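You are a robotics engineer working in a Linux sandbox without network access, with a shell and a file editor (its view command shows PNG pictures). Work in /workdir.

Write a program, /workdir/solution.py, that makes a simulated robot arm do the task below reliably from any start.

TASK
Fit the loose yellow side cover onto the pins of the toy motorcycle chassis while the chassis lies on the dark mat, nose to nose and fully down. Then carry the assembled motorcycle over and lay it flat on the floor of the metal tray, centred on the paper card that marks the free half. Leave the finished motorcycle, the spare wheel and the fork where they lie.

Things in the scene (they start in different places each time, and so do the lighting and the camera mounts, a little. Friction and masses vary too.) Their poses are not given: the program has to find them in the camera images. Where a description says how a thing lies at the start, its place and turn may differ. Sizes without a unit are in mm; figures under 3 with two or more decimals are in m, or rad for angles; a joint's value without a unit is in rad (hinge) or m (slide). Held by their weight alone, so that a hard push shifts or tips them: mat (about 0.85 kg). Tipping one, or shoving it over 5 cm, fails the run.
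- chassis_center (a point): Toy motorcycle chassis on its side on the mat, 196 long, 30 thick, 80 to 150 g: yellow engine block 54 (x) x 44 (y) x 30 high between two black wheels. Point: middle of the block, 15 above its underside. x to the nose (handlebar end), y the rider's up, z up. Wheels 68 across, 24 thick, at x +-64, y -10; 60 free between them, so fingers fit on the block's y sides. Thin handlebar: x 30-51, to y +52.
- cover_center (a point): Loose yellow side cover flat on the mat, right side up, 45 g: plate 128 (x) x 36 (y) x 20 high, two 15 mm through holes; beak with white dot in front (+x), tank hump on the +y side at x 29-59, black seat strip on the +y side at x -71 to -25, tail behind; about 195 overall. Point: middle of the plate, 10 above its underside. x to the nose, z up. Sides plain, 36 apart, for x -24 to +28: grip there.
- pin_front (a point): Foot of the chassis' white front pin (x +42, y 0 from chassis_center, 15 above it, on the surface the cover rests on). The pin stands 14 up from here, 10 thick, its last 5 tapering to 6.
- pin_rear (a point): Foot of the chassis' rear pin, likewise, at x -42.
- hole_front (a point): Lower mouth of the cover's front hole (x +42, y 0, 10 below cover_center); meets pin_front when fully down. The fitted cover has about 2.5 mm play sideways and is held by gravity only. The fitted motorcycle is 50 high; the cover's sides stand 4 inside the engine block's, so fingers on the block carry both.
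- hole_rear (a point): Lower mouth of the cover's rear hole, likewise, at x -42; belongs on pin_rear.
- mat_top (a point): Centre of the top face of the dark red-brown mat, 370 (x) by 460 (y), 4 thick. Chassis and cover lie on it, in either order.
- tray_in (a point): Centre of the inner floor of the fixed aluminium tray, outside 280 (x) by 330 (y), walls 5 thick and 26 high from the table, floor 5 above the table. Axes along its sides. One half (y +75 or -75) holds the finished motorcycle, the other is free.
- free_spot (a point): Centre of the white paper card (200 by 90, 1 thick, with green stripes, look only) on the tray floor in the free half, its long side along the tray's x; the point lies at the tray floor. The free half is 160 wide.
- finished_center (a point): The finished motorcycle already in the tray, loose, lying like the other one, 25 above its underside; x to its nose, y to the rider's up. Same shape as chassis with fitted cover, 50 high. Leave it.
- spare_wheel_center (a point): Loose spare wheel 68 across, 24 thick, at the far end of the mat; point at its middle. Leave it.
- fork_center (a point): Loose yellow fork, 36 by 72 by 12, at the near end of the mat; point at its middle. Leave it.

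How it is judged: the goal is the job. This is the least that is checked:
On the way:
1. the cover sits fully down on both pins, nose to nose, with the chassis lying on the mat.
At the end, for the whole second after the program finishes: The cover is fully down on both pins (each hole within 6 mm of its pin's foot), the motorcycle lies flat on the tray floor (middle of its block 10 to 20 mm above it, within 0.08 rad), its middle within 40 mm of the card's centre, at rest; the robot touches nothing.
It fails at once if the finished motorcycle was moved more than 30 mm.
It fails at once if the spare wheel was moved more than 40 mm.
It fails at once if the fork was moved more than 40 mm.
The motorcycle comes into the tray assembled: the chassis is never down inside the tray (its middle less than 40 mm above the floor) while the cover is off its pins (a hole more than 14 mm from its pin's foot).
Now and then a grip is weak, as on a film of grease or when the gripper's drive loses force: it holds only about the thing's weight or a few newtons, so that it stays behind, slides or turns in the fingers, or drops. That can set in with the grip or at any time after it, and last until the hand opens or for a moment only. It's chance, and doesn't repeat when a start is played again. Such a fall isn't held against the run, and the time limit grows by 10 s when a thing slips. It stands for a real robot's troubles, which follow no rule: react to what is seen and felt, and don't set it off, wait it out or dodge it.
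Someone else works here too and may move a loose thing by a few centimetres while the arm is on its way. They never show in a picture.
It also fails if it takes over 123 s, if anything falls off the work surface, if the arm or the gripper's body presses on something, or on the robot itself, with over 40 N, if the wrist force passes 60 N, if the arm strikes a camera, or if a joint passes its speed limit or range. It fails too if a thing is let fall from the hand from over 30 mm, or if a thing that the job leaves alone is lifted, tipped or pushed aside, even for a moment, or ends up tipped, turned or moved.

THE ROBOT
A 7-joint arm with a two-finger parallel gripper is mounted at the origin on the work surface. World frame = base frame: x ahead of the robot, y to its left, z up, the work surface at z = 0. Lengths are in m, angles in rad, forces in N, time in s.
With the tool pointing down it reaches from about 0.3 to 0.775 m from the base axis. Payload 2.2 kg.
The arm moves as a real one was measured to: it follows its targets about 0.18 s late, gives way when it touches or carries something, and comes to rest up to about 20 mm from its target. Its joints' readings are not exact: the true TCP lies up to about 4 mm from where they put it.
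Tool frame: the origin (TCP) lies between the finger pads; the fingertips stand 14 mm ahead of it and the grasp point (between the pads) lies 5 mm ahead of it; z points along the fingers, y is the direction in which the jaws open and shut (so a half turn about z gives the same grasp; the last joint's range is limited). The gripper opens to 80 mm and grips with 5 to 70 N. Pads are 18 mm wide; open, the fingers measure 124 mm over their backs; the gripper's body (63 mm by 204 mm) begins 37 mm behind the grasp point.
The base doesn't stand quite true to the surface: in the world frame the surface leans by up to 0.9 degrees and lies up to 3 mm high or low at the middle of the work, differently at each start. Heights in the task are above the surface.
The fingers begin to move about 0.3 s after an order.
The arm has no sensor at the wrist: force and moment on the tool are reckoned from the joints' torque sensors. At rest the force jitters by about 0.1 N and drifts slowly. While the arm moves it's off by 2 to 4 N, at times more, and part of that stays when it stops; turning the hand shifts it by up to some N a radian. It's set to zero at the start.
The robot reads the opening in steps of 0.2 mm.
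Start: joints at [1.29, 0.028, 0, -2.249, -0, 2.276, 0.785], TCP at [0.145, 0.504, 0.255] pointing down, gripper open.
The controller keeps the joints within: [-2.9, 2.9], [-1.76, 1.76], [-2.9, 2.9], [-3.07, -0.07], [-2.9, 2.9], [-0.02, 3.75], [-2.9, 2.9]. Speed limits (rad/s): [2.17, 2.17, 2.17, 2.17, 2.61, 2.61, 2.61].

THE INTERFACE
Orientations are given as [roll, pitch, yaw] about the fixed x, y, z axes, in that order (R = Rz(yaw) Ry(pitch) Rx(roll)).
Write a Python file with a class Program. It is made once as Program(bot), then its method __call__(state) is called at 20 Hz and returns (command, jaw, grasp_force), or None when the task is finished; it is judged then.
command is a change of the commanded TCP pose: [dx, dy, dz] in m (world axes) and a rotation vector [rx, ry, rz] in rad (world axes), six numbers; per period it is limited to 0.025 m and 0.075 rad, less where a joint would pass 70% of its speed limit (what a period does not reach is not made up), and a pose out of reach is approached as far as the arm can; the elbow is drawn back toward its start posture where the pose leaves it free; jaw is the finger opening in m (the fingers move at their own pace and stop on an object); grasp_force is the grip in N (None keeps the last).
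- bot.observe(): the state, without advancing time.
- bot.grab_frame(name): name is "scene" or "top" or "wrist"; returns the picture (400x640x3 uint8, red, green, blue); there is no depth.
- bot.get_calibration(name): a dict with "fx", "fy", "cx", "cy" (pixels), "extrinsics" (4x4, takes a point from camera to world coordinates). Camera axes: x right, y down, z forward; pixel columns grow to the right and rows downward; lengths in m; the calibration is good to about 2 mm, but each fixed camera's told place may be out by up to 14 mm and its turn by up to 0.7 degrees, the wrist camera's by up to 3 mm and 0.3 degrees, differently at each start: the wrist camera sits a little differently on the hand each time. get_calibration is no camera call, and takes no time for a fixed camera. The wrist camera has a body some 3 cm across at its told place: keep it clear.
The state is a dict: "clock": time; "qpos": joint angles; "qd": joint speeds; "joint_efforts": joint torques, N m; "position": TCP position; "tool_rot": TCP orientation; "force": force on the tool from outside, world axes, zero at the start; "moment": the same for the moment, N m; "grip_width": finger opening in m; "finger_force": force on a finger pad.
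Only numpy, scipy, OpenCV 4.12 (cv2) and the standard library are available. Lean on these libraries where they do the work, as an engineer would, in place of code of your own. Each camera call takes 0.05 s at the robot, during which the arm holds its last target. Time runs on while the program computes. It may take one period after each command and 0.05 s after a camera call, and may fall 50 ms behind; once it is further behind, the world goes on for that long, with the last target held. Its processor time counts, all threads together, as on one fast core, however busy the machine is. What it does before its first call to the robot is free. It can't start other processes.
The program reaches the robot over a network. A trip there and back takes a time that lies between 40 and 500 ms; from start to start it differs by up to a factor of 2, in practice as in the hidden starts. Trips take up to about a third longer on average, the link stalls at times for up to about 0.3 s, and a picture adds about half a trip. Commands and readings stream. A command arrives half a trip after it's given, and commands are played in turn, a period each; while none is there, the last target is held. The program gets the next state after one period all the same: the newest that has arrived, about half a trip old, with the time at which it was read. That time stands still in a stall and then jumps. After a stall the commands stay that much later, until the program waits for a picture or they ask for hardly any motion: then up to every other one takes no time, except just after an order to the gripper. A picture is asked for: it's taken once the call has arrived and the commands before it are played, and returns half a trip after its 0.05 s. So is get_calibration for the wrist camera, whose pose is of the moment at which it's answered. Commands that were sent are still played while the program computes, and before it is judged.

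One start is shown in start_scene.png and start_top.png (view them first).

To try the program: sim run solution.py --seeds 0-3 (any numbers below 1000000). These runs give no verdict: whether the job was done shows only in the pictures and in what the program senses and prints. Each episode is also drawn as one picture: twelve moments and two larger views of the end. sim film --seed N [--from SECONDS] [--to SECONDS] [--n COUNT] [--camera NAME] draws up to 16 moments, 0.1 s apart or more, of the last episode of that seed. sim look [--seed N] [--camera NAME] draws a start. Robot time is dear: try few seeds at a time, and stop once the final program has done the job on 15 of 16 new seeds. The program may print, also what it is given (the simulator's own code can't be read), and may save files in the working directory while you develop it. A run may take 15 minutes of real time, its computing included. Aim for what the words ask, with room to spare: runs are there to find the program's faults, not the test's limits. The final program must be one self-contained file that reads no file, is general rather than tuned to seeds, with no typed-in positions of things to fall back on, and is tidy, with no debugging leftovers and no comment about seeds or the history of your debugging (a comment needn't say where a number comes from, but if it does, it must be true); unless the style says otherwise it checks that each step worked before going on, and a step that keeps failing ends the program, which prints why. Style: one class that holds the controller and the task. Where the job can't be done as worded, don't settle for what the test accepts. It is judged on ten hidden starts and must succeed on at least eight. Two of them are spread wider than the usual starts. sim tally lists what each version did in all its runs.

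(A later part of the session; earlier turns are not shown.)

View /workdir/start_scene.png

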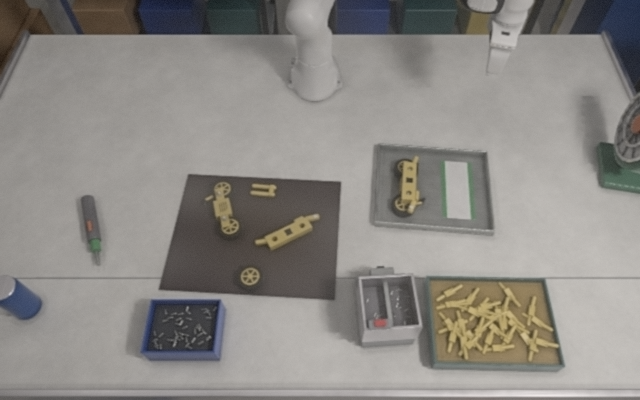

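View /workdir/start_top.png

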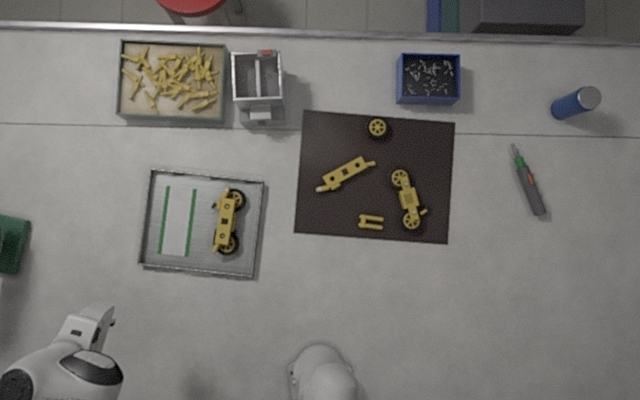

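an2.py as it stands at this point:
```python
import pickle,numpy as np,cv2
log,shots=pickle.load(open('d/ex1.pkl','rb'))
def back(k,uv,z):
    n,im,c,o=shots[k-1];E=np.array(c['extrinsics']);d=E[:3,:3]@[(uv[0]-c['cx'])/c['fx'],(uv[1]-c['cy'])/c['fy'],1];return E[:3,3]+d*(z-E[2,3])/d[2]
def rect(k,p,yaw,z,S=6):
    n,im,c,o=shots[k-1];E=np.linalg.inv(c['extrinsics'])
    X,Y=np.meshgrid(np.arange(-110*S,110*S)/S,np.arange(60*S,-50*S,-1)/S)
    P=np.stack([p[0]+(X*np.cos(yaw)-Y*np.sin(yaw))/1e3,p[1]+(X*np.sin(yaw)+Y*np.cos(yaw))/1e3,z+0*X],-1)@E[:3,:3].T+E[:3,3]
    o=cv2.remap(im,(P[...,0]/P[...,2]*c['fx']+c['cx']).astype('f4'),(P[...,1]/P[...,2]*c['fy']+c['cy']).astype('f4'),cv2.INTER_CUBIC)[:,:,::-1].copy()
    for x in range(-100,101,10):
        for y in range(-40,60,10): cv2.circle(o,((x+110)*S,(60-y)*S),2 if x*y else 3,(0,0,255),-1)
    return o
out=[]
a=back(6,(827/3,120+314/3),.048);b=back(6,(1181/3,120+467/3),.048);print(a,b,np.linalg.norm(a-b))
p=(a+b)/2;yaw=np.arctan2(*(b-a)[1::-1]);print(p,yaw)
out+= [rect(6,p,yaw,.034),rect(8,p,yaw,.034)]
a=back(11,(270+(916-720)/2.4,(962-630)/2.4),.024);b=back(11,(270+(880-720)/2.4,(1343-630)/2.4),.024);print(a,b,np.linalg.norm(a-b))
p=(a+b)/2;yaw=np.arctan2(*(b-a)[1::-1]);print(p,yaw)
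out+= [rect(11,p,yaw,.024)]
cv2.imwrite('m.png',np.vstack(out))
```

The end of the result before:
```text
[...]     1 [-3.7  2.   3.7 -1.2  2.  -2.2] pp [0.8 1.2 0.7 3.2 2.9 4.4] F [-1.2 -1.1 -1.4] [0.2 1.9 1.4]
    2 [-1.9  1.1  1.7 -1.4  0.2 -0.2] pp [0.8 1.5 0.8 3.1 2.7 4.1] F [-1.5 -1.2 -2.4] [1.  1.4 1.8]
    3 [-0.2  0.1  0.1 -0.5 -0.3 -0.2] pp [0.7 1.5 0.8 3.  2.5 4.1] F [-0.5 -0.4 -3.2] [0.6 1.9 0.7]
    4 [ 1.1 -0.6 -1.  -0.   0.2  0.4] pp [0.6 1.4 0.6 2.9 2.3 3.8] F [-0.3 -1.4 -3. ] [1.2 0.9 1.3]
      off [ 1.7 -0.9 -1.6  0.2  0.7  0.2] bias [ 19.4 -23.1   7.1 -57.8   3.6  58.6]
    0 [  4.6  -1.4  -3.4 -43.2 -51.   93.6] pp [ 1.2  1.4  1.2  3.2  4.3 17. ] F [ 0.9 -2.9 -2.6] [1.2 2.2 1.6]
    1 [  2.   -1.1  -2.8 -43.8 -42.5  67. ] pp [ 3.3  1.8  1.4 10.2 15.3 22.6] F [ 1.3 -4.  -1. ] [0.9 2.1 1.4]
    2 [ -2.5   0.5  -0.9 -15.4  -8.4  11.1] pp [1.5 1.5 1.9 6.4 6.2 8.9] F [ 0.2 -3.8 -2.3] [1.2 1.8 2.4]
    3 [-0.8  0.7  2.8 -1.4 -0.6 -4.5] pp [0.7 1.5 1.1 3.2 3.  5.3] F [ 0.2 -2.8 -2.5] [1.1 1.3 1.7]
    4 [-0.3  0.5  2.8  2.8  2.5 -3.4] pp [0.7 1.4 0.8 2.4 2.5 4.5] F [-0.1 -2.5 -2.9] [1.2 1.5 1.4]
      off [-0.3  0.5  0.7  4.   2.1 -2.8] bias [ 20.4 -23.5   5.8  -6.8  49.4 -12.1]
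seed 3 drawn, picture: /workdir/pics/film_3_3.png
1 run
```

```bash
cd /workdir; sed -i '/^out=\[\]/,$d' an2.py; cat >> an2.py <<'E'
im=shots[0][1].astype(int)
for k,z in [(14,.006),(13,.006)]:
    print([back(k,uv,z) for uv in [(62,267),(77,267),(160,262),(176,261),(107,0),(124,0)]]); break
print([back(1,uv,.006) for uv in [(159,157),(165,225),(186,154),(193,222)]])
a=back(14,(62,267),.006);b=back(14,(176,261),.006);c=back(14,(124,0),.006);yaw=np.arctan2(*(c-b)[1::-1]);p=(a+b)/2+.1*np.array([np.cos(yaw),np.sin(yaw),0])
cv2.imwrite('m.png',np.vstack([rect(14,p,yaw,.006),rect(1,p,yaw,.006)]))
E
python3 an2.py
```

View /workdir/m.png

```text
[array([0.44766748, 0.47521064, 0.006     ]), array([0.44773806, 0.46355778, 0.006     ]), array([0.45244469, 0.39852464, 0.006     ]), array([0.45337944, 0.38603431, 0.006     ]), array([0.63683347, 0.41140615, 0.006     ]), array([0.63692702, 0.40060524, 0.006     ])]
[array([0.62954853, 0.50835941, 0.006     ]), array([0.42691086, 0.48910999, 0.006     ]), array([0.63687821, 0.42778113, 0.006     ]), array([0.43407677, 0.4065373 , 0.006     ])]
```

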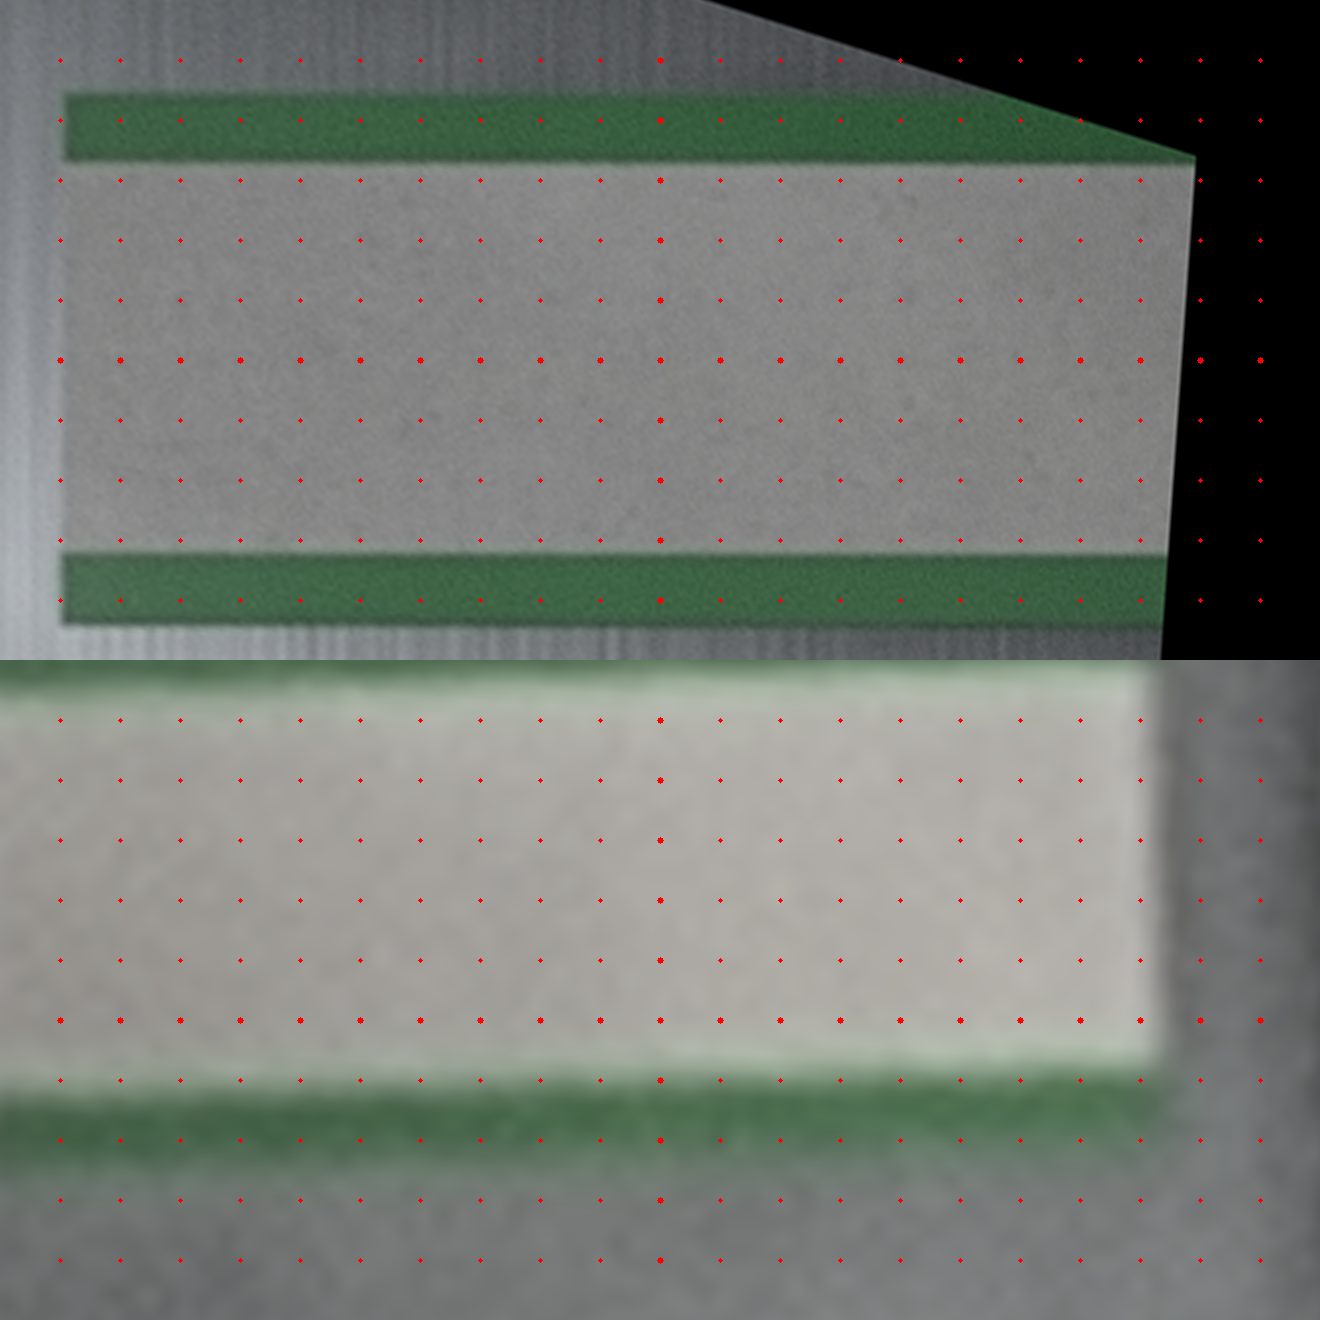

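```bash
cd /workdir; cat > solution.py <<'E'
"""Fit the side cover onto the toy motorcycle and lay the motorcycle on the card in the tray.

The top camera gives rough places; the wrist camera measures each part by fitting a model of its
coloured faces. A part's frame has its origin in the middle of its underside, x to the nose, z up.
Poses are 4x4 matrices. The task is written as generators that yield once per control period; a
step that fails raises RuntimeError, whereupon the scene is looked over again and the work resumed.
"""
from collections import deque
from itertools import product
from types import SimpleNamespace

import cv2
import numpy as np
from scipy.ndimage import map_coordinates
from scipy.optimize import least_squares
from scipy.spatial.transform import Rotation

DT = 0.05
MAX_SETBACKS = 6

# Parts and hand (m, N)
MAT_TOP, TRAY_FLOOR, TRAY_WALL = 0.004, 0.005, 0.026
BLOCK_HEIGHT, BLOCK_WIDTH, COVER_HEIGHT, COVER_WIDTH = 0.030, 0.044, 0.020, 0.036
PIN_HEIGHT = 0.014
PINS = np.array([[0.042, 0, 0], [-0.042, 0, 0]])
FINGERTIP = 0.014                   # ahead of the TCP
COVER_GRIP = (0.002, 0, 0.005)      # place of the fingertips in the part's frame
BLOCK_GRIP = (0.0, 0, 0.011)
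JAW_CLEARANCE = 0.021
GRIP_FORCE, LIGHT_FORCE, CONTACT_FORCE = 40.0, 5.0, 9.0
LOOK_HEIGHT = 0.155                 # of the TCP above a part's underside

# Arm
WRIST_MIDDLE, WRIST_RANGE = np.pi / 4, 2.75     # tool yaw, relative to the arm's bearing
SPEED, TURN_RATE = 0.40, 1.3                    # peak values
# Small 5 Hz shake that keeps the joints from sticking: radial, tangential, up; shift, then turn.
DITHER = np.array([[-0.0050, 0.0060, -0.0045], [0.009, 0.016, -0.022]])

# Vision
CELL = 0.0025                       # grid of the template search
# How far a fit may stray from its start, as standard deviations of x, y, z and the turns about them
FLAT = np.array([0.02, 0.02, 0.01, 0.008, 0.008, 0.3])
LEANING = np.array([0.02, 0.02, 0.02, 0.3, 0.3, 0.3])
HELD = np.array([0.02, 0.005, 0.01, 0.01, 0.2, 0.01])
NUDGED = np.array([0.01, 0.01, 0.0003, 0.001, 0.001, 0.003])
GOOD_FIT = 0.6


def pose(shift=(0, 0, 0), turn=(0, 0, 0)):
    matrix = np.eye(4)
    matrix[:3, :3] = Rotation.from_rotvec(turn).as_matrix()
    matrix[:3, 3] = shift
    return matrix


def raised(frame, height):
    return pose((0, 0, height)) @ frame


def transform(frame, points):
    return points @ frame[:3, :3].T + frame[:3, 3]


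def heading(frame):
    return np.arctan2(frame[1, 0], frame[0, 0])


def tilt(frame):
    return np.arccos(min(1.0, abs(frame[2, 2])))


def levelled(frame):
    return pose(frame[:3, 3], (0, 0, heading(frame)))


def wrap(angle):
    return (angle + np.pi) % (2 * np.pi) - np.pi


def box(xs, ys, zs):
    """Corners of a box given in mm."""
    return np.array(list(product(xs, ys, zs))) / 1000


def bar(start, end, width):
    """Outline of a strip between two points."""
    start, end = np.array(start, float), np.array(end, float)
    along = (end - start) / np.linalg.norm(end - start)
    side = np.array([-along[1], along[0]]) * width / 2
    return np.array([start + side, end + side, end - side, start - side])


def disc(centre, radius):
    angles = np.linspace(0, 2 * np.pi, 90, endpoint=False)
    return np.array(centre) + radius * np.c_[np.cos(angles), np.sin(angles)]


def build_model(colour, top, faces):
    """Paint a part as seen from above and derive its search templates, edges and test points.

    faces: (outline in mm, height in mm, kind), painted in order. Kinds: "flat" is a coloured face,
    "solid" one with coloured walls below its rim, "round" one with no sharp rim, and "blank" and
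    "bore" are gaps in the colour, without and with coloured walls.
    """
    per_mm, half = 8, 115
    size = 2 * half * per_mm + 1
    paint, height, wall, sharp = (np.zeros((size, size), np.uint8) for _ in range(4))
    height[:] = top
    for outline, z, kind in faces:
        polygon = [np.round((outline + half) * per_mm).astype(np.int32)]
        gap = kind in ("blank", "bore")
        cv2.fillPoly(paint, polygon, int(not gap))
        for layer, value in ((height, z), (wall, kind in ("solid", "bore")), (sharp, kind != "round")):
            cv2.fillPoly(layer, polygon, int(value))
            cv2.polylines(layer, polygon, True, int(value), 3)

    def points(u, v):
        return np.c_[u / per_mm - half, v / per_mm - half, height[v, u]] / 1000

    edges, normals, walls = [], [], []
    for contour in cv2.findContours(paint, cv2.RETR_LIST, cv2.CHAIN_APPROX_NONE)[0]:
        contour = contour[:, 0]
        ahead, behind = np.roll(contour, -10, 0) - contour, contour - np.roll(contour, 10, 0)
        along = (ahead + behind) / np.linalg.norm(ahead + behind, axis=1, keepdims=True)
        straight = np.linalg.norm(ahead - behind, axis=1) < 4
        keep = np.flatnonzero(straight & (sharp[contour[:, 1], contour[:, 0]] > 0))[::2 * per_mm]
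        u, v = contour[keep].T
        edges.append(points(u, v))
        normals.append(np.c_[-along[keep, 1], along[keep, 0], np.zeros(len(keep))])
        walls.append(wall[v, u] > 0)

    outside = cv2.distanceTransform(1 - paint, cv2.DIST_L2, 3) / per_mm
    inside = cv2.distanceTransform(paint, cv2.DIST_L2, 3) / per_mm
    signed = np.where(paint > 0, 1.0, np.where(outside < 9, -0.7, 0.0)).astype(np.float32)
    cells = int(2 * half / 1000 / CELL) + 1
    signed = cv2.resize(signed, (cells, cells), interpolation=cv2.INTER_AREA)
    middle = ((cells - 1) / 2,) * 2
    templates = [(np.radians(angle), cv2.warpAffine(signed, cv2.getRotationMatrix2D(middle, -angle, 1),
                                                    (cells, cells)) / np.abs(signed).sum())
                 for angle in range(0, 360, 5)]
    v, u = np.mgrid[0:size:3 * per_mm, 0:size:3 * per_mm].reshape(2, -1)
    body = inside[v, u] > 1.5
    limbs = body & (sharp[v, u] == 0)
    return SimpleNamespace(colour=colour, top=top / 1000, templates=templates, edges=np.vstack(edges),
                           normals=np.vstack(normals), walls=np.concatenate(walls),
                           body=points(u[body], v[body]), limbs=limbs[body])


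def cover_model():
    return build_model("yellow", 20, [
        (bar((-62, 9), (-90, 18), 11), 13, "round"), (bar((62, 13), (94, 6), 11), 13, "round"),
        (bar((30, 21), (58, 21), 9), 15, "round"), (bar((-64, 0), (64, 0), 36), 20, "solid"),
        (bar((-9, 0), (9, 0), 20), 20, "blank"),
        (disc((42, 0), 7.5), 20, "bore"), (disc((-42, 0), 7.5), 20, "bore")])


def chassis_model():
    faces = [(bar((48, 23), (42, 42), 7), 16, "round")]
    for hub in np.array([[64, -10], [-64, -10]]):
        faces += [(disc(hub, 23.5), 25, "flat"), (disc(hub, 19.5), 25, "blank"), (disc(hub, 7), 25, "flat")]
        for angle in np.radians([0, 60, 120]):
            spoke = 21 * np.array([np.cos(angle), np.sin(angle)])
            faces.append((bar(hub - spoke, hub + spoke, 4), 25, "flat"))
    faces += [(bar((-65, 0), (65, 0), 22), 30, "solid"), (bar((-27, 0), (27, 0), 44), 30, "solid")]
    faces += [(bar((-15, y), (15, y), 1.6), 30, "blank") for y in (6, 0, -6, -12)]
    return build_model("yellow", 30, faces)


def card_model():
    return build_model("green", 1, [(bar((-100, y), (100, y), 12), 1, "flat") for y in (39, -39)])


COVER_BOXES = [box((-65, 65), (-19, 19), (0, 20)), box((-94, -60), (1, 25), (3, 17)),
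               box((60, 97), (-2, 22), (3, 19)), box((-72, -24), (18, 26), (2, 18)),
               box((28, 60), (18, 28), (1, 19))]
MOTORCYCLE_BOX = box((-105, 105), (-50, 55), (0, 50))
SEAT = pose((0, 0, BLOCK_HEIGHT))   # the fitted cover in the chassis' frame


class Program:
    def __init__(self, bot):
        cv2.setNumThreads(1)
        self.models = {"cover": cover_model(), "chassis": chassis_model(), "card": card_model()}
        self.bot = bot
        self.state = bot.observe()
        self.commanded = self.tool()
        self.reference = np.r_[self.state["position"], self.state["tool_rot"]]
        self.reference[3] %= 2 * np.pi
        self.jaw, self.force = COVER_WIDTH + JAW_CLEARANCE, GRIP_FORCE
        self.held_width = None      # opening that the grip is watched against
        self.delay = 0.5            # from a command to its effect being read; measured at the start
        self.dithering, self.amplitude = False, 0.0
        self.bias = np.zeros(6)     # offset of the command that cancels the arm's sag
        self.errors, self.lifts = deque(maxlen=4), deque(maxlen=4)
        self.ticks = 0
        self.lens = self.mount = None
        self.cover = self.chassis = self.card = self.finished = self.cover_home = None
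        self.steps = self.task()

    # ---------------------------------------------------------------- controller

    def __call__(self, state):
        self.state = state
        self.ticks += 1
        self.errors.append(self.difference(self.target(), self.tool()))
        self.lifts.append(state["force"][2])
        try:
            next(self.steps)
        except StopIteration:
            return None
        self.amplitude += np.clip(self.dithering - self.amplitude, -0.25, 0.35)
        bearing = Rotation.from_euler("z", np.arctan2(self.reference[1], self.reference[0]))
        swing = self.amplitude if self.ticks % 4 < 2 else -self.amplitude
        offset = self.bias + swing * bearing.apply(DITHER).ravel()
        goal = self.target()
        goal[:3, :3] = Rotation.from_rotvec(offset[3:]).as_matrix() @ goal[:3, :3]
        goal[:3, 3] += offset[:3]
        command = self.difference(goal, self.commanded)
        command[:3] /= max(1.0, np.linalg.norm(command[:3]) / 0.024)
        command[3:] /= max(1.0, np.linalg.norm(command[3:]) / 0.073)
        self.commanded[:3, 3] += command[:3]
        self.commanded[:3, :3] = Rotation.from_rotvec(command[3:]).as_matrix() @ self.commanded[:3, :3]
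        return command, self.jaw, self.force

    @staticmethod
    def difference(a, b):
        return np.r_[a[:3, 3] - b[:3, 3], Rotation.from_matrix(a[:3, :3] @ b[:3, :3].T).as_rotvec()]

    def tool(self):
        return pose(self.state["position"], Rotation.from_euler("xyz", self.state["tool_rot"]).as_rotvec())

    def target(self):
        return pose(self.reference[:3], Rotation.from_euler("xyz", self.reference[3:]).as_rotvec())

    def tick(self):
        """Let one period pass, watching the grip."""
        yield
        if self.held_width is not None and abs(self.state["grip_width"] - self.held_width) > 0.003:
            raise RuntimeError("the part slipped out of the grip")

    def wait(self, seconds):
        for _ in range(int(np.ceil(seconds / DT))):
            yield from self.tick()

    @staticmethod
    def wrist_angle(tool):
        """How far the last joint stands from the middle of its range at this tool pose."""
        return wrap(heading(tool) - np.arctan2(tool[1, 3], tool[0, 3]) - WRIST_MIDDLE)

    def path(self, goal, speed):
        """Smooth straight path of references to a tool pose, within the last joint's range."""
        end = np.r_[goal[:3, 3], Rotation.from_matrix(goal[:3, :3]).as_euler("xyz")]
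        bearing = np.arctan2(end[1], end[0])
        end[3] %= 2 * np.pi
        end[5] = bearing + WRIST_MIDDLE + np.clip(self.wrist_angle(goal), -WRIST_RANGE, WRIST_RANGE)
        start = self.reference.copy()
        change = end - start
        wrist_turn = change[5] - bearing + np.arctan2(start[1], start[0])
        seconds = 1.5 * max(np.linalg.norm(change[:3]) / speed, np.linalg.norm(change[3:]) / TURN_RATE,
                            abs(wrist_turn) / TURN_RATE)
        seconds = max(seconds, min(0.7, 2.5 * np.sqrt(np.linalg.norm(change[:3]))), 0.2)
        share = np.linspace(0, 1, int(seconds / DT) + 2)[1:, None]
        return start + change * share ** 2 * (3 - 2 * share)

    def move(self, goal, speed=SPEED):
        self.dithering = False
        for self.reference in self.path(goal, speed):
            yield from self.tick()

    def settle(self, shift, turn, patience=3.0):
        """Trim the command until the tool stands at its target within the given tolerances."""
        self.dithering = True
        yield from self.wait(self.delay + 0.2)
        steady, clock = 0, self.state["clock"]
        previous = np.mean(self.errors, axis=0)
        for _ in range(int(patience / DT)):
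            yield from self.tick()
            error = np.mean(self.errors, axis=0)
            drift, previous = error - previous, error
            if self.state["clock"] > clock and np.linalg.norm(drift[:3]) < 0.001:
                self.bias += error * DT / (2.0 * self.delay)
            clock = self.state["clock"]
            close = (np.linalg.norm(error[:2]) < shift and abs(error[2]) < 2 * shift
                     and abs(error[5]) < turn and np.linalg.norm(error[3:5]) < 1.5 * turn)
            steady = steady + 1 if close else 0
            if steady >= 3:
                return
        if np.linalg.norm(error[:3]) > 0.006:
            raise RuntimeError("the arm does not get to its target")

    def lower(self, goal, speed):
        """Go down to a pose, stopping at a contact; returns how far above it the tool came to rest."""
        self.dithering = True
        unloaded = np.mean(self.lifts)
        path = self.path(goal, speed)
        for self.reference in [*path, *[path[-1]] * int((self.delay + 0.2) / DT)]:
            yield from self.tick()
            if np.mean(self.lifts) - unloaded > CONTACT_FORCE:
                ease = np.array([0, 0, max(0.0, self.state["position"][2] - 0.002 - self.reference[2])])
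                yield from self.move(pose(ease) @ self.target())
                break
        self.dithering = False
        return self.state["position"][2] - goal[2, 3]

    def rise(self, height):
        """Go straight up until the TCP is at least this high."""
        if height > self.reference[2] + 0.002:
            yield from self.move(raised(self.target(), height - self.reference[2]), 0.25)

    def close(self, width):
        self.jaw, self.force = 0.0, GRIP_FORCE
        widths = deque(maxlen=4)
        deadline = self.state["clock"] + self.delay + 2.5
        while self.state["clock"] < deadline:
            yield from self.tick()
            widths.append(self.state["grip_width"])
            if len(widths) == 4 and np.ptp(widths) < 0.0005 and self.state["finger_force"] > 1.0:
                break
        if abs(self.state["grip_width"] - width) > 0.003:
            raise RuntimeError(f"the fingers closed to {1000 * self.state['grip_width']:.0f} mm")
        self.held_width = width

    def release(self, width):
        self.held_width, self.dithering = None, False
        self.jaw, self.force = width + JAW_CLEARANCE, GRIP_FORCE
        deadline = self.state["clock"] + self.delay + 2.5
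        while self.state["grip_width"] < width + 0.6 * JAW_CLEARANCE:
            if self.state["clock"] > deadline:
                raise RuntimeError("the fingers do not open")
            yield from self.tick()

    # ---------------------------------------------------------------- vision

    @staticmethod
    def make_view(image, lens, camera):
        """A picture as colour strengths and masks, with the camera that took it."""
        red, green, blue = cv2.split(cv2.GaussianBlur(image.astype(np.float32), (0, 0), 0.7))
        strength = {"yellow": np.minimum(red, green) - blue, "green": green - np.maximum(red, blue)}
        scale = np.maximum(red, green) + 15
        mask = {"yellow": strength["yellow"] > 0.18 * scale, "green": strength["green"] > 0.09 * scale}
        return SimpleNamespace(strength=strength, mask=mask, brightness=green, lens=lens, eye=camera[:3, 3],
                               from_world=np.linalg.inv(camera), clear=np.ones(green.shape, np.uint8))

    @staticmethod
    def project(view, points):
        local, lens = transform(view.from_world, points), view.lens
        depth = np.maximum(local[..., 2:], 0.01)
        return local[..., :2] / depth * (lens["fx"], lens["fy"]) + (lens["cx"], lens["cy"])

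    @staticmethod
    def sample(image, pixels, order=0):
        return map_coordinates(image, [pixels[..., 1], pixels[..., 0]], output=np.float32, order=order)

    def hide(self, view, frame, boxes):
        """Leave out of a view what these boxes cover."""
        for corners in boxes:
            pixels = self.project(view, transform(frame, corners))
            cv2.fillConvexPoly(view.clear, cv2.convexHull(np.round(pixels).astype(np.int32)), 0)

    def snap(self):
        """Let the arm come to rest and take a wrist picture."""
        yield from self.wait(0.3 if self.dithering else 0.45)
        self.dithering = False
        while self.amplitude > 0:
            yield from self.tick()
        image = self.bot.grab_frame("wrist")
        self.state = self.bot.observe()
        view = self.make_view(image, self.lens, self.tool() @ self.mount)
        view.tool = self.tool()
        gap = 500 * self.state["grip_width"]
        fingers = [np.vstack([box((-12, 12), (side * (gap - 1), side * (gap + 14)), (16,)),
                              box((-16, 16), (side * (gap - 1), side * (gap + 34)), (-35,))]) for side in (1, -1)]
        self.hide(view, view.tool, fingers)
        if self.finished is not None:
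            self.hide(view, self.finished, [MOTORCYCLE_BOX])
        return view

    def search(self, view, name, centre, radius, count):
        """The best flat poses of a part around a point of its underside's plane, by template matching."""
        model = self.models[name]
        reach = int(radius / CELL)
        half = reach + len(model.templates[0][1]) // 2
        x, y = np.meshgrid(*[np.arange(-half, half + 1) * CELL] * 2)
        pixels = self.project(view, np.dstack([x, y, np.full_like(x, model.top)]) + centre)
        signed = self.sample(np.where(view.mask[model.colour], 1.0, -1.0) * view.clear, pixels, 1)
        found = []
        for angle, template in model.templates:
            _, score, _, spot = cv2.minMaxLoc(cv2.matchTemplate(signed, template, cv2.TM_CCORR))
            found.append((score, pose(centre + np.r_[(np.array(spot) - reach) * CELL, 0], (0, 0, angle))))
        peaks = [here for i, here in enumerate(found)
                 if here[0] >= max(found[i - 1][0], found[(i + 1) % len(found)][0])]
        return [frame for _, frame in sorted(peaks, key=lambda peak: -peak[0])[:count]]

    def find_edges(self, view, model, frame, window):
        """Where the colour falls off near each visible edge point of a model."""
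        points, normals = transform(frame, model.edges), model.normals @ frame[:3, :3].T
        pixels = self.project(view, points)
        along = self.project(view, points + 0.001 * np.cross(normals, frame[:3, 2])) - pixels
        across = self.project(view, points + 0.001 * normals) - pixels
        outward = along[:, ::-1] * (1, -1) / np.linalg.norm(along, axis=1, keepdims=True)
        outward *= np.sign(np.sum(outward * across, axis=1, keepdims=True))
        span = max(2.5, 1000 * window * np.median(np.linalg.norm(along, axis=1)))
        steps = np.linspace(-span - 1, span + 1, 31)
        probes = pixels[:, None] + steps[:, None] * outward[:, None]
        visible = self.sample(view.clear, probes).min(axis=1) > 0
        fall = -np.gradient(self.sample(view.strength[model.colour], probes, 1), steps, axis=1)
        best = 1 + np.argmax((fall * np.exp(-0.5 * (steps / span) ** 2))[:, 1:-1], axis=1)
        before, peak, after = (fall[np.arange(len(best)), best + i] for i in (-1, 0, 1))
        nudge = np.clip(0.5 * (after - before) / np.maximum(2 * peak - before - after, 1e-3), -1, 1)
        offset = steps[best] + nudge * (steps[1] - steps[0])
        contrast = np.median(view.strength[model.colour][view.mask[model.colour]]) if view.mask[model.colour].any() else 0
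        found = visible & (peak > max(2.0, 0.07 * contrast))
        wall_shows = model.walls & (np.sum(normals * (view.eye - points), axis=1) > 0)
        return SimpleNamespace(visible=visible, found=found, offset=offset, outward=outward,
                               pixels=pixels + offset[:, None] * outward, weight=np.where(wall_shows, 0.3, 1.0))

    def fit(self, view, name, start, freedom, windows=(0.005, 0.003, 0.0015, 0.001)):
        """Pull a model's edges onto the picture; returns the pose and the share of it that agrees."""
        model, change, frame = self.models[name], np.zeros(6), start
        for window in windows:
            seen = self.find_edges(view, model, frame, window)
            use = seen.found
            if use.sum() < 30:
                return frame, 0.0

            def misfit(x):
                pixels = self.project(view, transform(start @ pose(x[:3], x[3:]), model.edges[use]))
                gaps = np.sum((pixels - seen.pixels[use]) * seen.outward[use], axis=1) * seen.weight[use]
                scale = 500 * window
                return np.r_[np.sign(gaps) * scale * np.sqrt(np.log1p((gaps / scale) ** 2)), x / freedom]

            change = least_squares(misfit, change, x_scale=freedom, max_nfev=8, ftol=1e-3).x
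            frame = start @ pose(change[:3], change[3:])
        seen = self.find_edges(view, model, frame, 0.001)
        hits = seen.found & (np.abs(seen.offset) < 1.5)
        edge_share = seen.weight[hits].sum() / max(seen.weight[seen.visible].sum(), 40)
        pixels = self.project(view, transform(frame, model.body))
        clear, coloured = self.sample(view.clear, pixels) > 0, self.sample(view.mask[model.colour], pixels) > 0
        body_share = (coloured & clear).sum() / max(clear.sum(), 1)
        limb_misses = (clear & model.limbs & ~coloured).sum() / max((clear & model.limbs).sum(), 15)
        return frame, edge_share * body_share * (1 - 0.5 * limb_misses)

    def locate(self, view, name, guess, heights=(0.0,), radius=0.09):
        """Find a part near a guess, lying flat or leaning on something; None if it isn't there."""
        starts = [start for height in heights
                  for start in self.search(view, name, guess[:3, 3] + (0, 0, height), radius, 3)]
        fits = [self.fit(view, name, start, FLAT) for start in starts]
        frame, quality = max(fits, key=lambda fit: fit[1])
        if quality < 0.8 and name != "card":
            windows = (0.008, 0.006, 0.004, 0.003, 0.0015, 0.001)
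            fits += [self.fit(view, name, start, LEANING, windows) for start in [frame, *starts]]
            frame = max(fits, key=lambda fit: fit[1])[0]
            fits += [self.fit(view, name, frame @ pose(turn=turn), LEANING, windows)
                     for turn in ((0, 0, np.pi), (0.4, 0, 0), (-0.4, 0, 0), (0, 0.25, 0), (0, -0.25, 0))]
            frame, quality = max(fits, key=lambda fit: fit[1])
        return frame if quality > GOOD_FIT else None

    def look_for(self, name, guess, tool_yaw, heights=(0.0,)):
        """Look at a part from above, from higher up if need be; returns its pose and the view."""
        for height, radius in ((LOOK_HEIGHT, 0.09), (2 * LOOK_HEIGHT, 0.2)):
            above = pose(guess[:3, 3] + (0, 0, height), (0, 0, tool_yaw)) @ pose(turn=(np.pi, 0, 0))
            yield from self.move(above)
            view = yield from self.snap()
            if name == "chassis":
                self.hide(view, self.cover, COVER_BOXES)
            frame = self.locate(view, name, guess, heights, radius)
            if frame is not None:
                return frame, view
        raise RuntimeError(f"the {name} is not to be seen")

    def survey(self):
        """Rough poses of the card, the cover and the chassis from the top camera."""
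        lens = self.bot.get_calibration("top")
        view = self.make_view(self.bot.grab_frame("top"), lens, np.array(lens["extrinsics"]))
        card = self.search(view, "card", np.array([0.35, 0, TRAY_FLOOR]), 0.6, 1)[0]
        self.hide(view, card, [box((-150, 150), (-200, 200), (0, 50))])
        bench = np.zeros_like(view.clear)
        corners = self.project(view, box((250, 800), (-700, 700), (0,)))
        cv2.fillConvexPoly(bench, cv2.convexHull(corners.astype(np.int32)), 1)
        dark = (view.brightness < 0.65 * np.median(view.brightness[bench > 0])) | view.mask["yellow"]
        dark = cv2.morphologyEx(dark * bench * view.clear, cv2.MORPH_OPEN, np.ones((9, 9), np.uint8))
        blobs = cv2.findContours(dark, cv2.RETR_EXTERNAL, cv2.CHAIN_APPROX_SIMPLE)[0]
        if not blobs:
            raise RuntimeError("the mat is not to be seen")
        mat = cv2.convexHull(max(blobs, key=cv2.contourArea))
        view.clear = cv2.fillConvexPoly(np.zeros_like(bench), mat, 1)
        u, v = cv2.minAreaRect(mat)[0]
        ray = view.from_world[:3, :3].T @ ((u - lens["cx"]) / lens["fx"], (v - lens["cy"]) / lens["fy"], 1)
        centre = view.eye + ray * (MAT_TOP - view.eye[2]) / ray[2]
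        chassis = self.search(view, "chassis", centre, 0.25, 1)[0]
        self.hide(view, chassis, [box((-90, 90), (-36, 24), (30,))])
        return card, self.search(view, "cover", centre, 0.25, 1)[0], chassis

    def cover_in_hand(self, view, expected):
        """The cover's pose in the tool frame, measured from where it is expected to be."""
        best = None, GOOD_FIT
        for slide, pitch in ((0, 0), (0, 0.12), (0, -0.12), (-0.007, 0), (0, 0.3), (0, -0.3)):
            start = view.tool @ expected @ pose((0, 0, slide), (0, pitch, 0))
            frame, quality = self.fit(view, "cover", start, HELD, (0.005, 0.004, 0.003, 0.0015, 0.001))
            if quality > best[1]:
                best = frame, quality
            if quality > 0.8:
                break
        if best[0] is None:
            raise RuntimeError("the part is not in the hand as it should be")
        return np.linalg.inv(view.tool) @ best[0]

    # ---------------------------------------------------------------- task

    @staticmethod
    def grips(place):
        """The two tool poses, in a part's frame, that put the fingertips at a place on it."""
        return [pose(place, (0, 0, yaw)) @ pose((0, 0, FINGERTIP), (np.pi, 0, 0)) for yaw in (0, np.pi)]

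    def strain(self, tool):
        """Cost of a tool pose: the turn needed to get there, and far more for passing the joint's range."""
        angle = self.wrist_angle(tool)
        return abs(angle - self.wrist_angle(self.target())) + 100 * max(0.0, abs(angle) - WRIST_RANGE + 0.05)

    def cover_grip(self):
        """The grip on the cover with which the hand can also be turned to suit the chassis."""
        def cost(grip):
            first, second = self.cover @ grip, self.chassis @ grip
            return (self.strain(first) + abs(self.wrist_angle(second) - self.wrist_angle(first))
                    + 1000 * max(0.0, abs(self.wrist_angle(second)) - WRIST_RANGE + 0.05))
        return min(self.grips(COVER_GRIP), key=cost)

    def block_grip(self):
        return min(self.grips(BLOCK_GRIP), key=lambda grip: self.strain(self.chassis @ grip))

    def assembled(self):
        holes = transform(np.linalg.inv(self.chassis @ SEAT) @ self.cover, PINS) - PINS
        return np.linalg.norm(holes[:, :2], axis=1).max() < 0.0045 and np.abs(holes[:, 2]).max() < 0.004

    def delivered(self):
        offset = (np.linalg.inv(self.card) @ self.chassis)[:3, 3]
        return np.linalg.norm(offset[:2]) < 0.015 and abs(offset[2]) < 0.007 and tilt(self.chassis) < 0.05

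    def find_card(self):
        """Measure the card and the finished motorcycle beside it."""
        card, cover, chassis = self.survey()
        tool = min((card @ grip for grip in self.grips((0, 0, 0))), key=self.strain)
        yield from self.move(pose(card[:3, 3] + (0, 0, 0.28), (0, 0, heading(tool))) @ pose(turn=(np.pi, 0, 0)))
        view = yield from self.snap()
        self.card = self.locate(view, "card", card)
        if self.card is None:
            raise RuntimeError("the card is not to be seen")
        shift = pose(np.r_[(self.card - card)[:2, 3], 0])
        self.cover, self.chassis = shift @ cover, shift @ chassis
        sides = [self.card @ pose((0, y, 0)) for y in (0.15, -0.15)]
        body = self.models["cover"].body + (0, 0, BLOCK_HEIGHT)
        self.finished = max(sides, key=lambda side: self.sample(
            view.mask["yellow"], self.project(view, transform(side, body))).sum())

    def inspect(self):
        """Measure the cover with an empty hand, and the chassis too if the cover lies over it."""
        together = np.linalg.norm((self.cover - self.chassis)[:2, 3]) < 0.03
        grip = self.block_grip() if together else self.cover_grip()
        guess = levelled(self.cover)
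        guess[2, 3] = self.chassis[2, 3]
        heights = (0.0,) if self.cover_home is None else (BLOCK_HEIGHT, 0.0)
        self.cover, view = yield from self.look_for("cover", guess, heading(guess @ grip), heights)
        if self.cover_home is None:
            self.cover_home = self.cover
            self.chassis[2, 3] = self.cover[2, 3]
        elif together or np.linalg.norm((self.cover - self.chassis)[:2, 3]) < 0.1:
            self.hide(view, self.cover, COVER_BOXES)
            chassis, quality = self.fit(view, "chassis", self.cover @ np.linalg.inv(SEAT), FLAT)
            if quality < 0.7:
                chassis = self.locate(view, "chassis", levelled(self.chassis))
            if chassis is None:
                chassis, _ = yield from self.look_for("chassis", self.chassis, self.reference[5])
            self.chassis = chassis

    def pick(self, grip, width):
        """Grip the cover, or the block below it; the grip is a tool pose in the cover's frame."""
        if tilt(self.cover) > 0.7:
            raise RuntimeError("the part lies too steeply to be gripped")
        self.jaw = width + JAW_CLEARANCE
        standoff = COVER_HEIGHT + 0.012 + FINGERTIP - grip[2, 3]
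        if abs(self.wrist_angle(self.cover @ grip) - self.wrist_angle(self.target())) > 0.5:
            yield from self.move(raised(levelled(self.cover) @ grip, 0.1))
        yield from self.move(self.cover @ raised(grip, standoff), 0.25)
        yield from self.settle(0.002, 0.02)
        view = yield from self.snap()
        cover, quality = self.fit(view, "cover", self.cover, FLAT)
        if quality < GOOD_FIT:
            raise RuntimeError("the part has been moved")
        self.cover = cover
        short = yield from self.lower(cover @ grip, 0.05)
        if short > 0.006:
            raise RuntimeError("the fingers met something on the way down")
        yield from self.close(width)

    def fit_cover(self):
        grip = self.cover_grip()
        yield from self.pick(grip, COVER_WIDTH)
        self.cover_home = self.cover if self.cover[2, 3] < self.chassis[2, 3] + 0.008 else self.cover_home
        held = np.linalg.inv(grip)

        # Stop beside the chassis, where the cover doesn't hide it from the camera.
        clearance = BLOCK_HEIGHT + PIN_HEIGHT + 0.02
        beside = raised(levelled(self.chassis) @ grip, clearance) @ pose((0.008, -0.06, 0))
        yield from self.rise(beside[2, 3])
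        yield from self.move(beside)
        view = yield from self.snap()
        held = self.checked_hold(view, held, grip)
        chassis = self.locate(view, "chassis", levelled(self.chassis), radius=0.07)
        if chassis is None:
            yield from self.move(raised(beside, 0.1) @ pose((-0.02, -0.04, 0)))
            view = yield from self.snap()
            held = self.checked_hold(view, held, grip)
            chassis = self.locate(view, "chassis", levelled(self.chassis), radius=0.15)
        if chassis is None:
            raise RuntimeError("the chassis is not to be seen")
        self.chassis = chassis
        if abs(self.wrist_angle(chassis @ grip)) > WRIST_RANGE:
            raise RuntimeError("the hand cannot be turned to suit the chassis")

        # Line the holes up just above the pins and check against the wheel that still shows.
        def tool_at(height):
            return self.chassis @ raised(SEAT, height) @ np.linalg.inv(held)

        yield from self.move(tool_at(PIN_HEIGHT + 0.016))
        for _ in range(3):
            yield from self.move(tool_at(PIN_HEIGHT + 0.007))
            yield from self.settle(0.0007, 0.007)
            view = yield from self.snap()
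            held = self.checked_hold(view, held, grip)
            chassis, quality = self.fit(view, "chassis", self.chassis, NUDGED)
            if quality < GOOD_FIT:
                chassis = self.locate(view, "chassis", self.chassis, radius=0.07)
            if chassis is None:
                raise RuntimeError("the chassis has been moved")
            self.chassis = chassis
            holes = transform(np.linalg.inv(chassis) @ view.tool @ held, PINS) - PINS
            if np.linalg.norm(holes[:, :2], axis=1).max() < 0.0018:
                break
        else:
            raise RuntimeError("the holes do not line up with the pins")
        short = yield from self.lower(tool_at(-0.003), 0.03)
        if short > 0.008:
            raise RuntimeError("the cover does not go down on the pins")
        yield from self.release(COVER_WIDTH)
        self.cover = self.chassis @ SEAT

    def checked_hold(self, view, expected, grip):
        """Measure the cover in the hand, require it to sit well there, and leave it out of the view."""
        held = self.cover_in_hand(view, expected)
        slip = grip @ held
        if tilt(slip) > 0.15 or slip[2, 3] < -0.009:
            raise RuntimeError("the part has slid in the fingers")
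        self.hide(view, view.tool @ held, COVER_BOXES)
        return held

    def carry_motorcycle(self):
        grip = np.linalg.inv(SEAT) @ self.block_grip()
        yield from self.pick(grip, BLOCK_WIDTH)
        self.chassis = self.cover @ np.linalg.inv(SEAT)
        places = [self.card @ pose(turn=(0, 0, yaw)) @ SEAT for yaw in (0, np.pi)]
        place = min(places, key=lambda frame: self.strain(frame @ grip))

        # Clear the tray's wall, or the finished motorcycle if that is on the way.
        way = np.linspace(self.chassis[:3, 3], self.card[:3, 3], 20)
        crosses = np.linalg.norm(way - self.finished[:3, 3], axis=1).min() < 0.12
        obstacle = BLOCK_HEIGHT + COVER_HEIGHT if crosses else TRAY_WALL - TRAY_FLOOR
        above = raised(place @ grip, obstacle + 0.025 + max(0.0, self.chassis[2, 3] - self.card[2, 3]))
        yield from self.rise(above[2, 3])
        view = yield from self.snap()
        held = self.checked_hold(view, np.linalg.inv(grip), grip)
        yield from self.move(above)
        view = yield from self.snap()
        held = self.cover_in_hand(view, held)
        yield from self.move(raised(place, 0.022) @ np.linalg.inv(held), 0.15)
        yield from self.settle(0.003, 0.02)
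        short = yield from self.lower(raised(place, -0.003) @ np.linalg.inv(held), 0.04)
        if short > 0.012:
            raise RuntimeError("the motorcycle does not get down to the tray's floor")
        yield from self.release(BLOCK_WIDTH)
        self.cover, self.chassis = place, place @ np.linalg.inv(SEAT)

    def recover(self):
        """Put down whatever is still in the hand, and note where the parts are to be looked for."""
        was_held, self.held_width = self.held_width, None
        if was_held is not None:
            below = levelled(self.tool())
            yield from self.wait(self.delay)
            below[2, 3] = self.chassis[2, 3]
            if was_held == BLOCK_WIDTH:
                self.chassis = pose(below[:3, 3], (0, 0, heading(self.chassis)))
            self.cover = pose(below[:3, 3], (0, 0, heading(self.cover)))
        width = self.state["grip_width"]
        if self.jaw == 0 and width > 0.5 * COVER_WIDTH and was_held is not None:
            if width < (COVER_WIDTH + BLOCK_WIDTH) / 2:
                spot = min((levelled(self.cover_home) @ grip for grip in self.grips(COVER_GRIP)), key=self.strain)
                yield from self.rise(self.chassis[2, 3] + 0.09)
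                yield from self.move(raised(spot, self.reference[2] - spot[2, 3]))
                self.cover = self.cover_home
            else:
                spot = self.target()
                spot[2, 3] = self.chassis[2, 3] + BLOCK_GRIP[2] + FINGERTIP
            yield from self.wait(self.delay)
            self.force = LIGHT_FORCE
            yield from self.lower(spot, 0.06)
        yield from self.release(np.clip(width, COVER_WIDTH, 0.058) if self.jaw == 0 else self.jaw - JAW_CLEARANCE)

    def calibrate(self):
        """Read the wrist camera's place on the hand, and time the link while doing so."""
        self.bot.get_calibration("wrist")
        asked = self.bot.observe()["clock"]
        self.lens = self.bot.get_calibration("wrist")
        self.state = self.bot.observe()
        self.mount = np.linalg.inv(self.tool()) @ np.array(self.lens["extrinsics"])
        self.delay = np.clip(self.state["clock"] - asked, 0.05, 0.65) + 0.3

    def task(self):
        self.calibrate()
        setbacks = 0
        while True:
            try:
                if self.card is None:
                    yield from self.find_card()
                yield from self.rise(self.chassis[2, 3] + 0.09)
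                yield from self.inspect()
                if not self.assembled():
                    yield from self.fit_cover()
                elif not self.delivered():
                    yield from self.carry_motorcycle()
                else:
                    print("Done: the assembled motorcycle lies on the card.")
                    return
            except RuntimeError as setback:
                setbacks += 1
                print(f"Setback at {self.state['clock']:.0f} s: {setback}.")
                yield from self.recover()
                if setbacks >= MAX_SETBACKS:
                    print("Giving up: the work keeps failing.")
                    return
E
cat > t1.py <<'E'
import pickle,time,numpy as np,cv2
from solution import *
np.set_printoptions(precision=1,suppress=True,linewidth=200)
log,shots=pickle.load(open('d/ex1.pkl','rb'))
class B:
    def observe(s): return log[0][0]
    def get_calibration(s,n): return shots[0][2]
    def grab_frame(s,n): return s.im
b=B();t=time.time();P=Program(b);print(time.time()-t,{k:len(m.edges) for k,m in P.models.items()})
def fmt(T): return None if T is None else np.r_[T[:3,3]*1e3,Rotation.from_matrix(T[:3,:3]).as_euler('xyz')*1e3]
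def draw(im,v,name,T):
    for p in P.project(v,transform(T,P.models[name].edges)): cv2.circle(im,tuple(np.round(p).astype(int)),0,(255,0,0),-1)
if __name__=='__main__':
  b.im=shots[0][1];t=time.time();card,cover,ch=P.survey();print(time.time()-t,fmt(card),fmt(cover),fmt(ch))
  for name,g,ks in [('chassis',ch,[5,6,7,8,9,10]),('cover',cover,[5,6,10,11,12]),('card',card,[14])]:
    for k in ks:
        n,im,c,o=shots[k-1];v=P.make_view(im,c,np.array(c['extrinsics']));P.state=o
        gap=40
        P.hide(v,P.tool(),[np.vstack([box((-12, 12), (side * (gap - 1), side * (gap + 14)), (16,)),box((-16, 16), (side * (gap - 1), side * (gap + 34)), (-35,))]) for side in (1, -1)])
        t=time.time();T=P.locate(v,name,g);t=time.time()-t
        print(name,k,'%.2f'%t,fmt(T),T is not None and P.fit(v,name,T,FLAT)[1])
        if k in(8,11):
            im=im.copy();im[v.clear==0]//=2;draw(im,v,name,T);cv2.imwrite(f'd/o{k}.png',cv2.resize(im[:,:,::-1],None,fx=2,fy=2))
  cv2.imwrite('m.png',np.vstack([cv2.imread(f'd/o{k}.png') for k in (8,11)]))
E
OMP_NUM_THREADS=1 python3 t1.py
```

View /workdir/m.png

```text
0.29036521911621094 {'cover': 209, 'chassis': 494, 'card': 418}
0.49819517135620117 [  532.5   460.      5.      0.      0.  -3054.3] [ 487.1 -295.2    4.     0.     0.  1396.3] [  499.6  -110.2     4.      0.      0.  -1047.2]
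chassis 5 0.49 None False
chassis 6 0.50 None False
chassis 7 0.45 None False
chassis 8 0.38 None False
Traceback (most recent call last):
  File "/workdir/t1.py", line 23, in <module>
    im=im.copy();im[v.clear==0]//=2;draw(im,v,name,T);cv2.imwrite(f'd/o{k}.png',cv2.resize(im[:,:,::-1],None,fx=2,fy=2))
                                    ~~~~^^^^^^^^^^^^^
  File "/workdir/t1.py", line 12, in draw
    for p in P.project(v,transform(T,P.models[name].edges)): cv2.circle(im,tuple(np.round(p).astype(int)),0,(255,0,0),-1)
                         ~~~~~~~~~^^^^^^^^^^^^^^^^^^^^^^^^
  File "/workdir/solution.py", line 61, in transform
    return points @ frame[:3, :3].T + frame[:3, 3]
                    ~~~~~^^^^^^^^
TypeError: 'NoneType' object is not subscriptable
```

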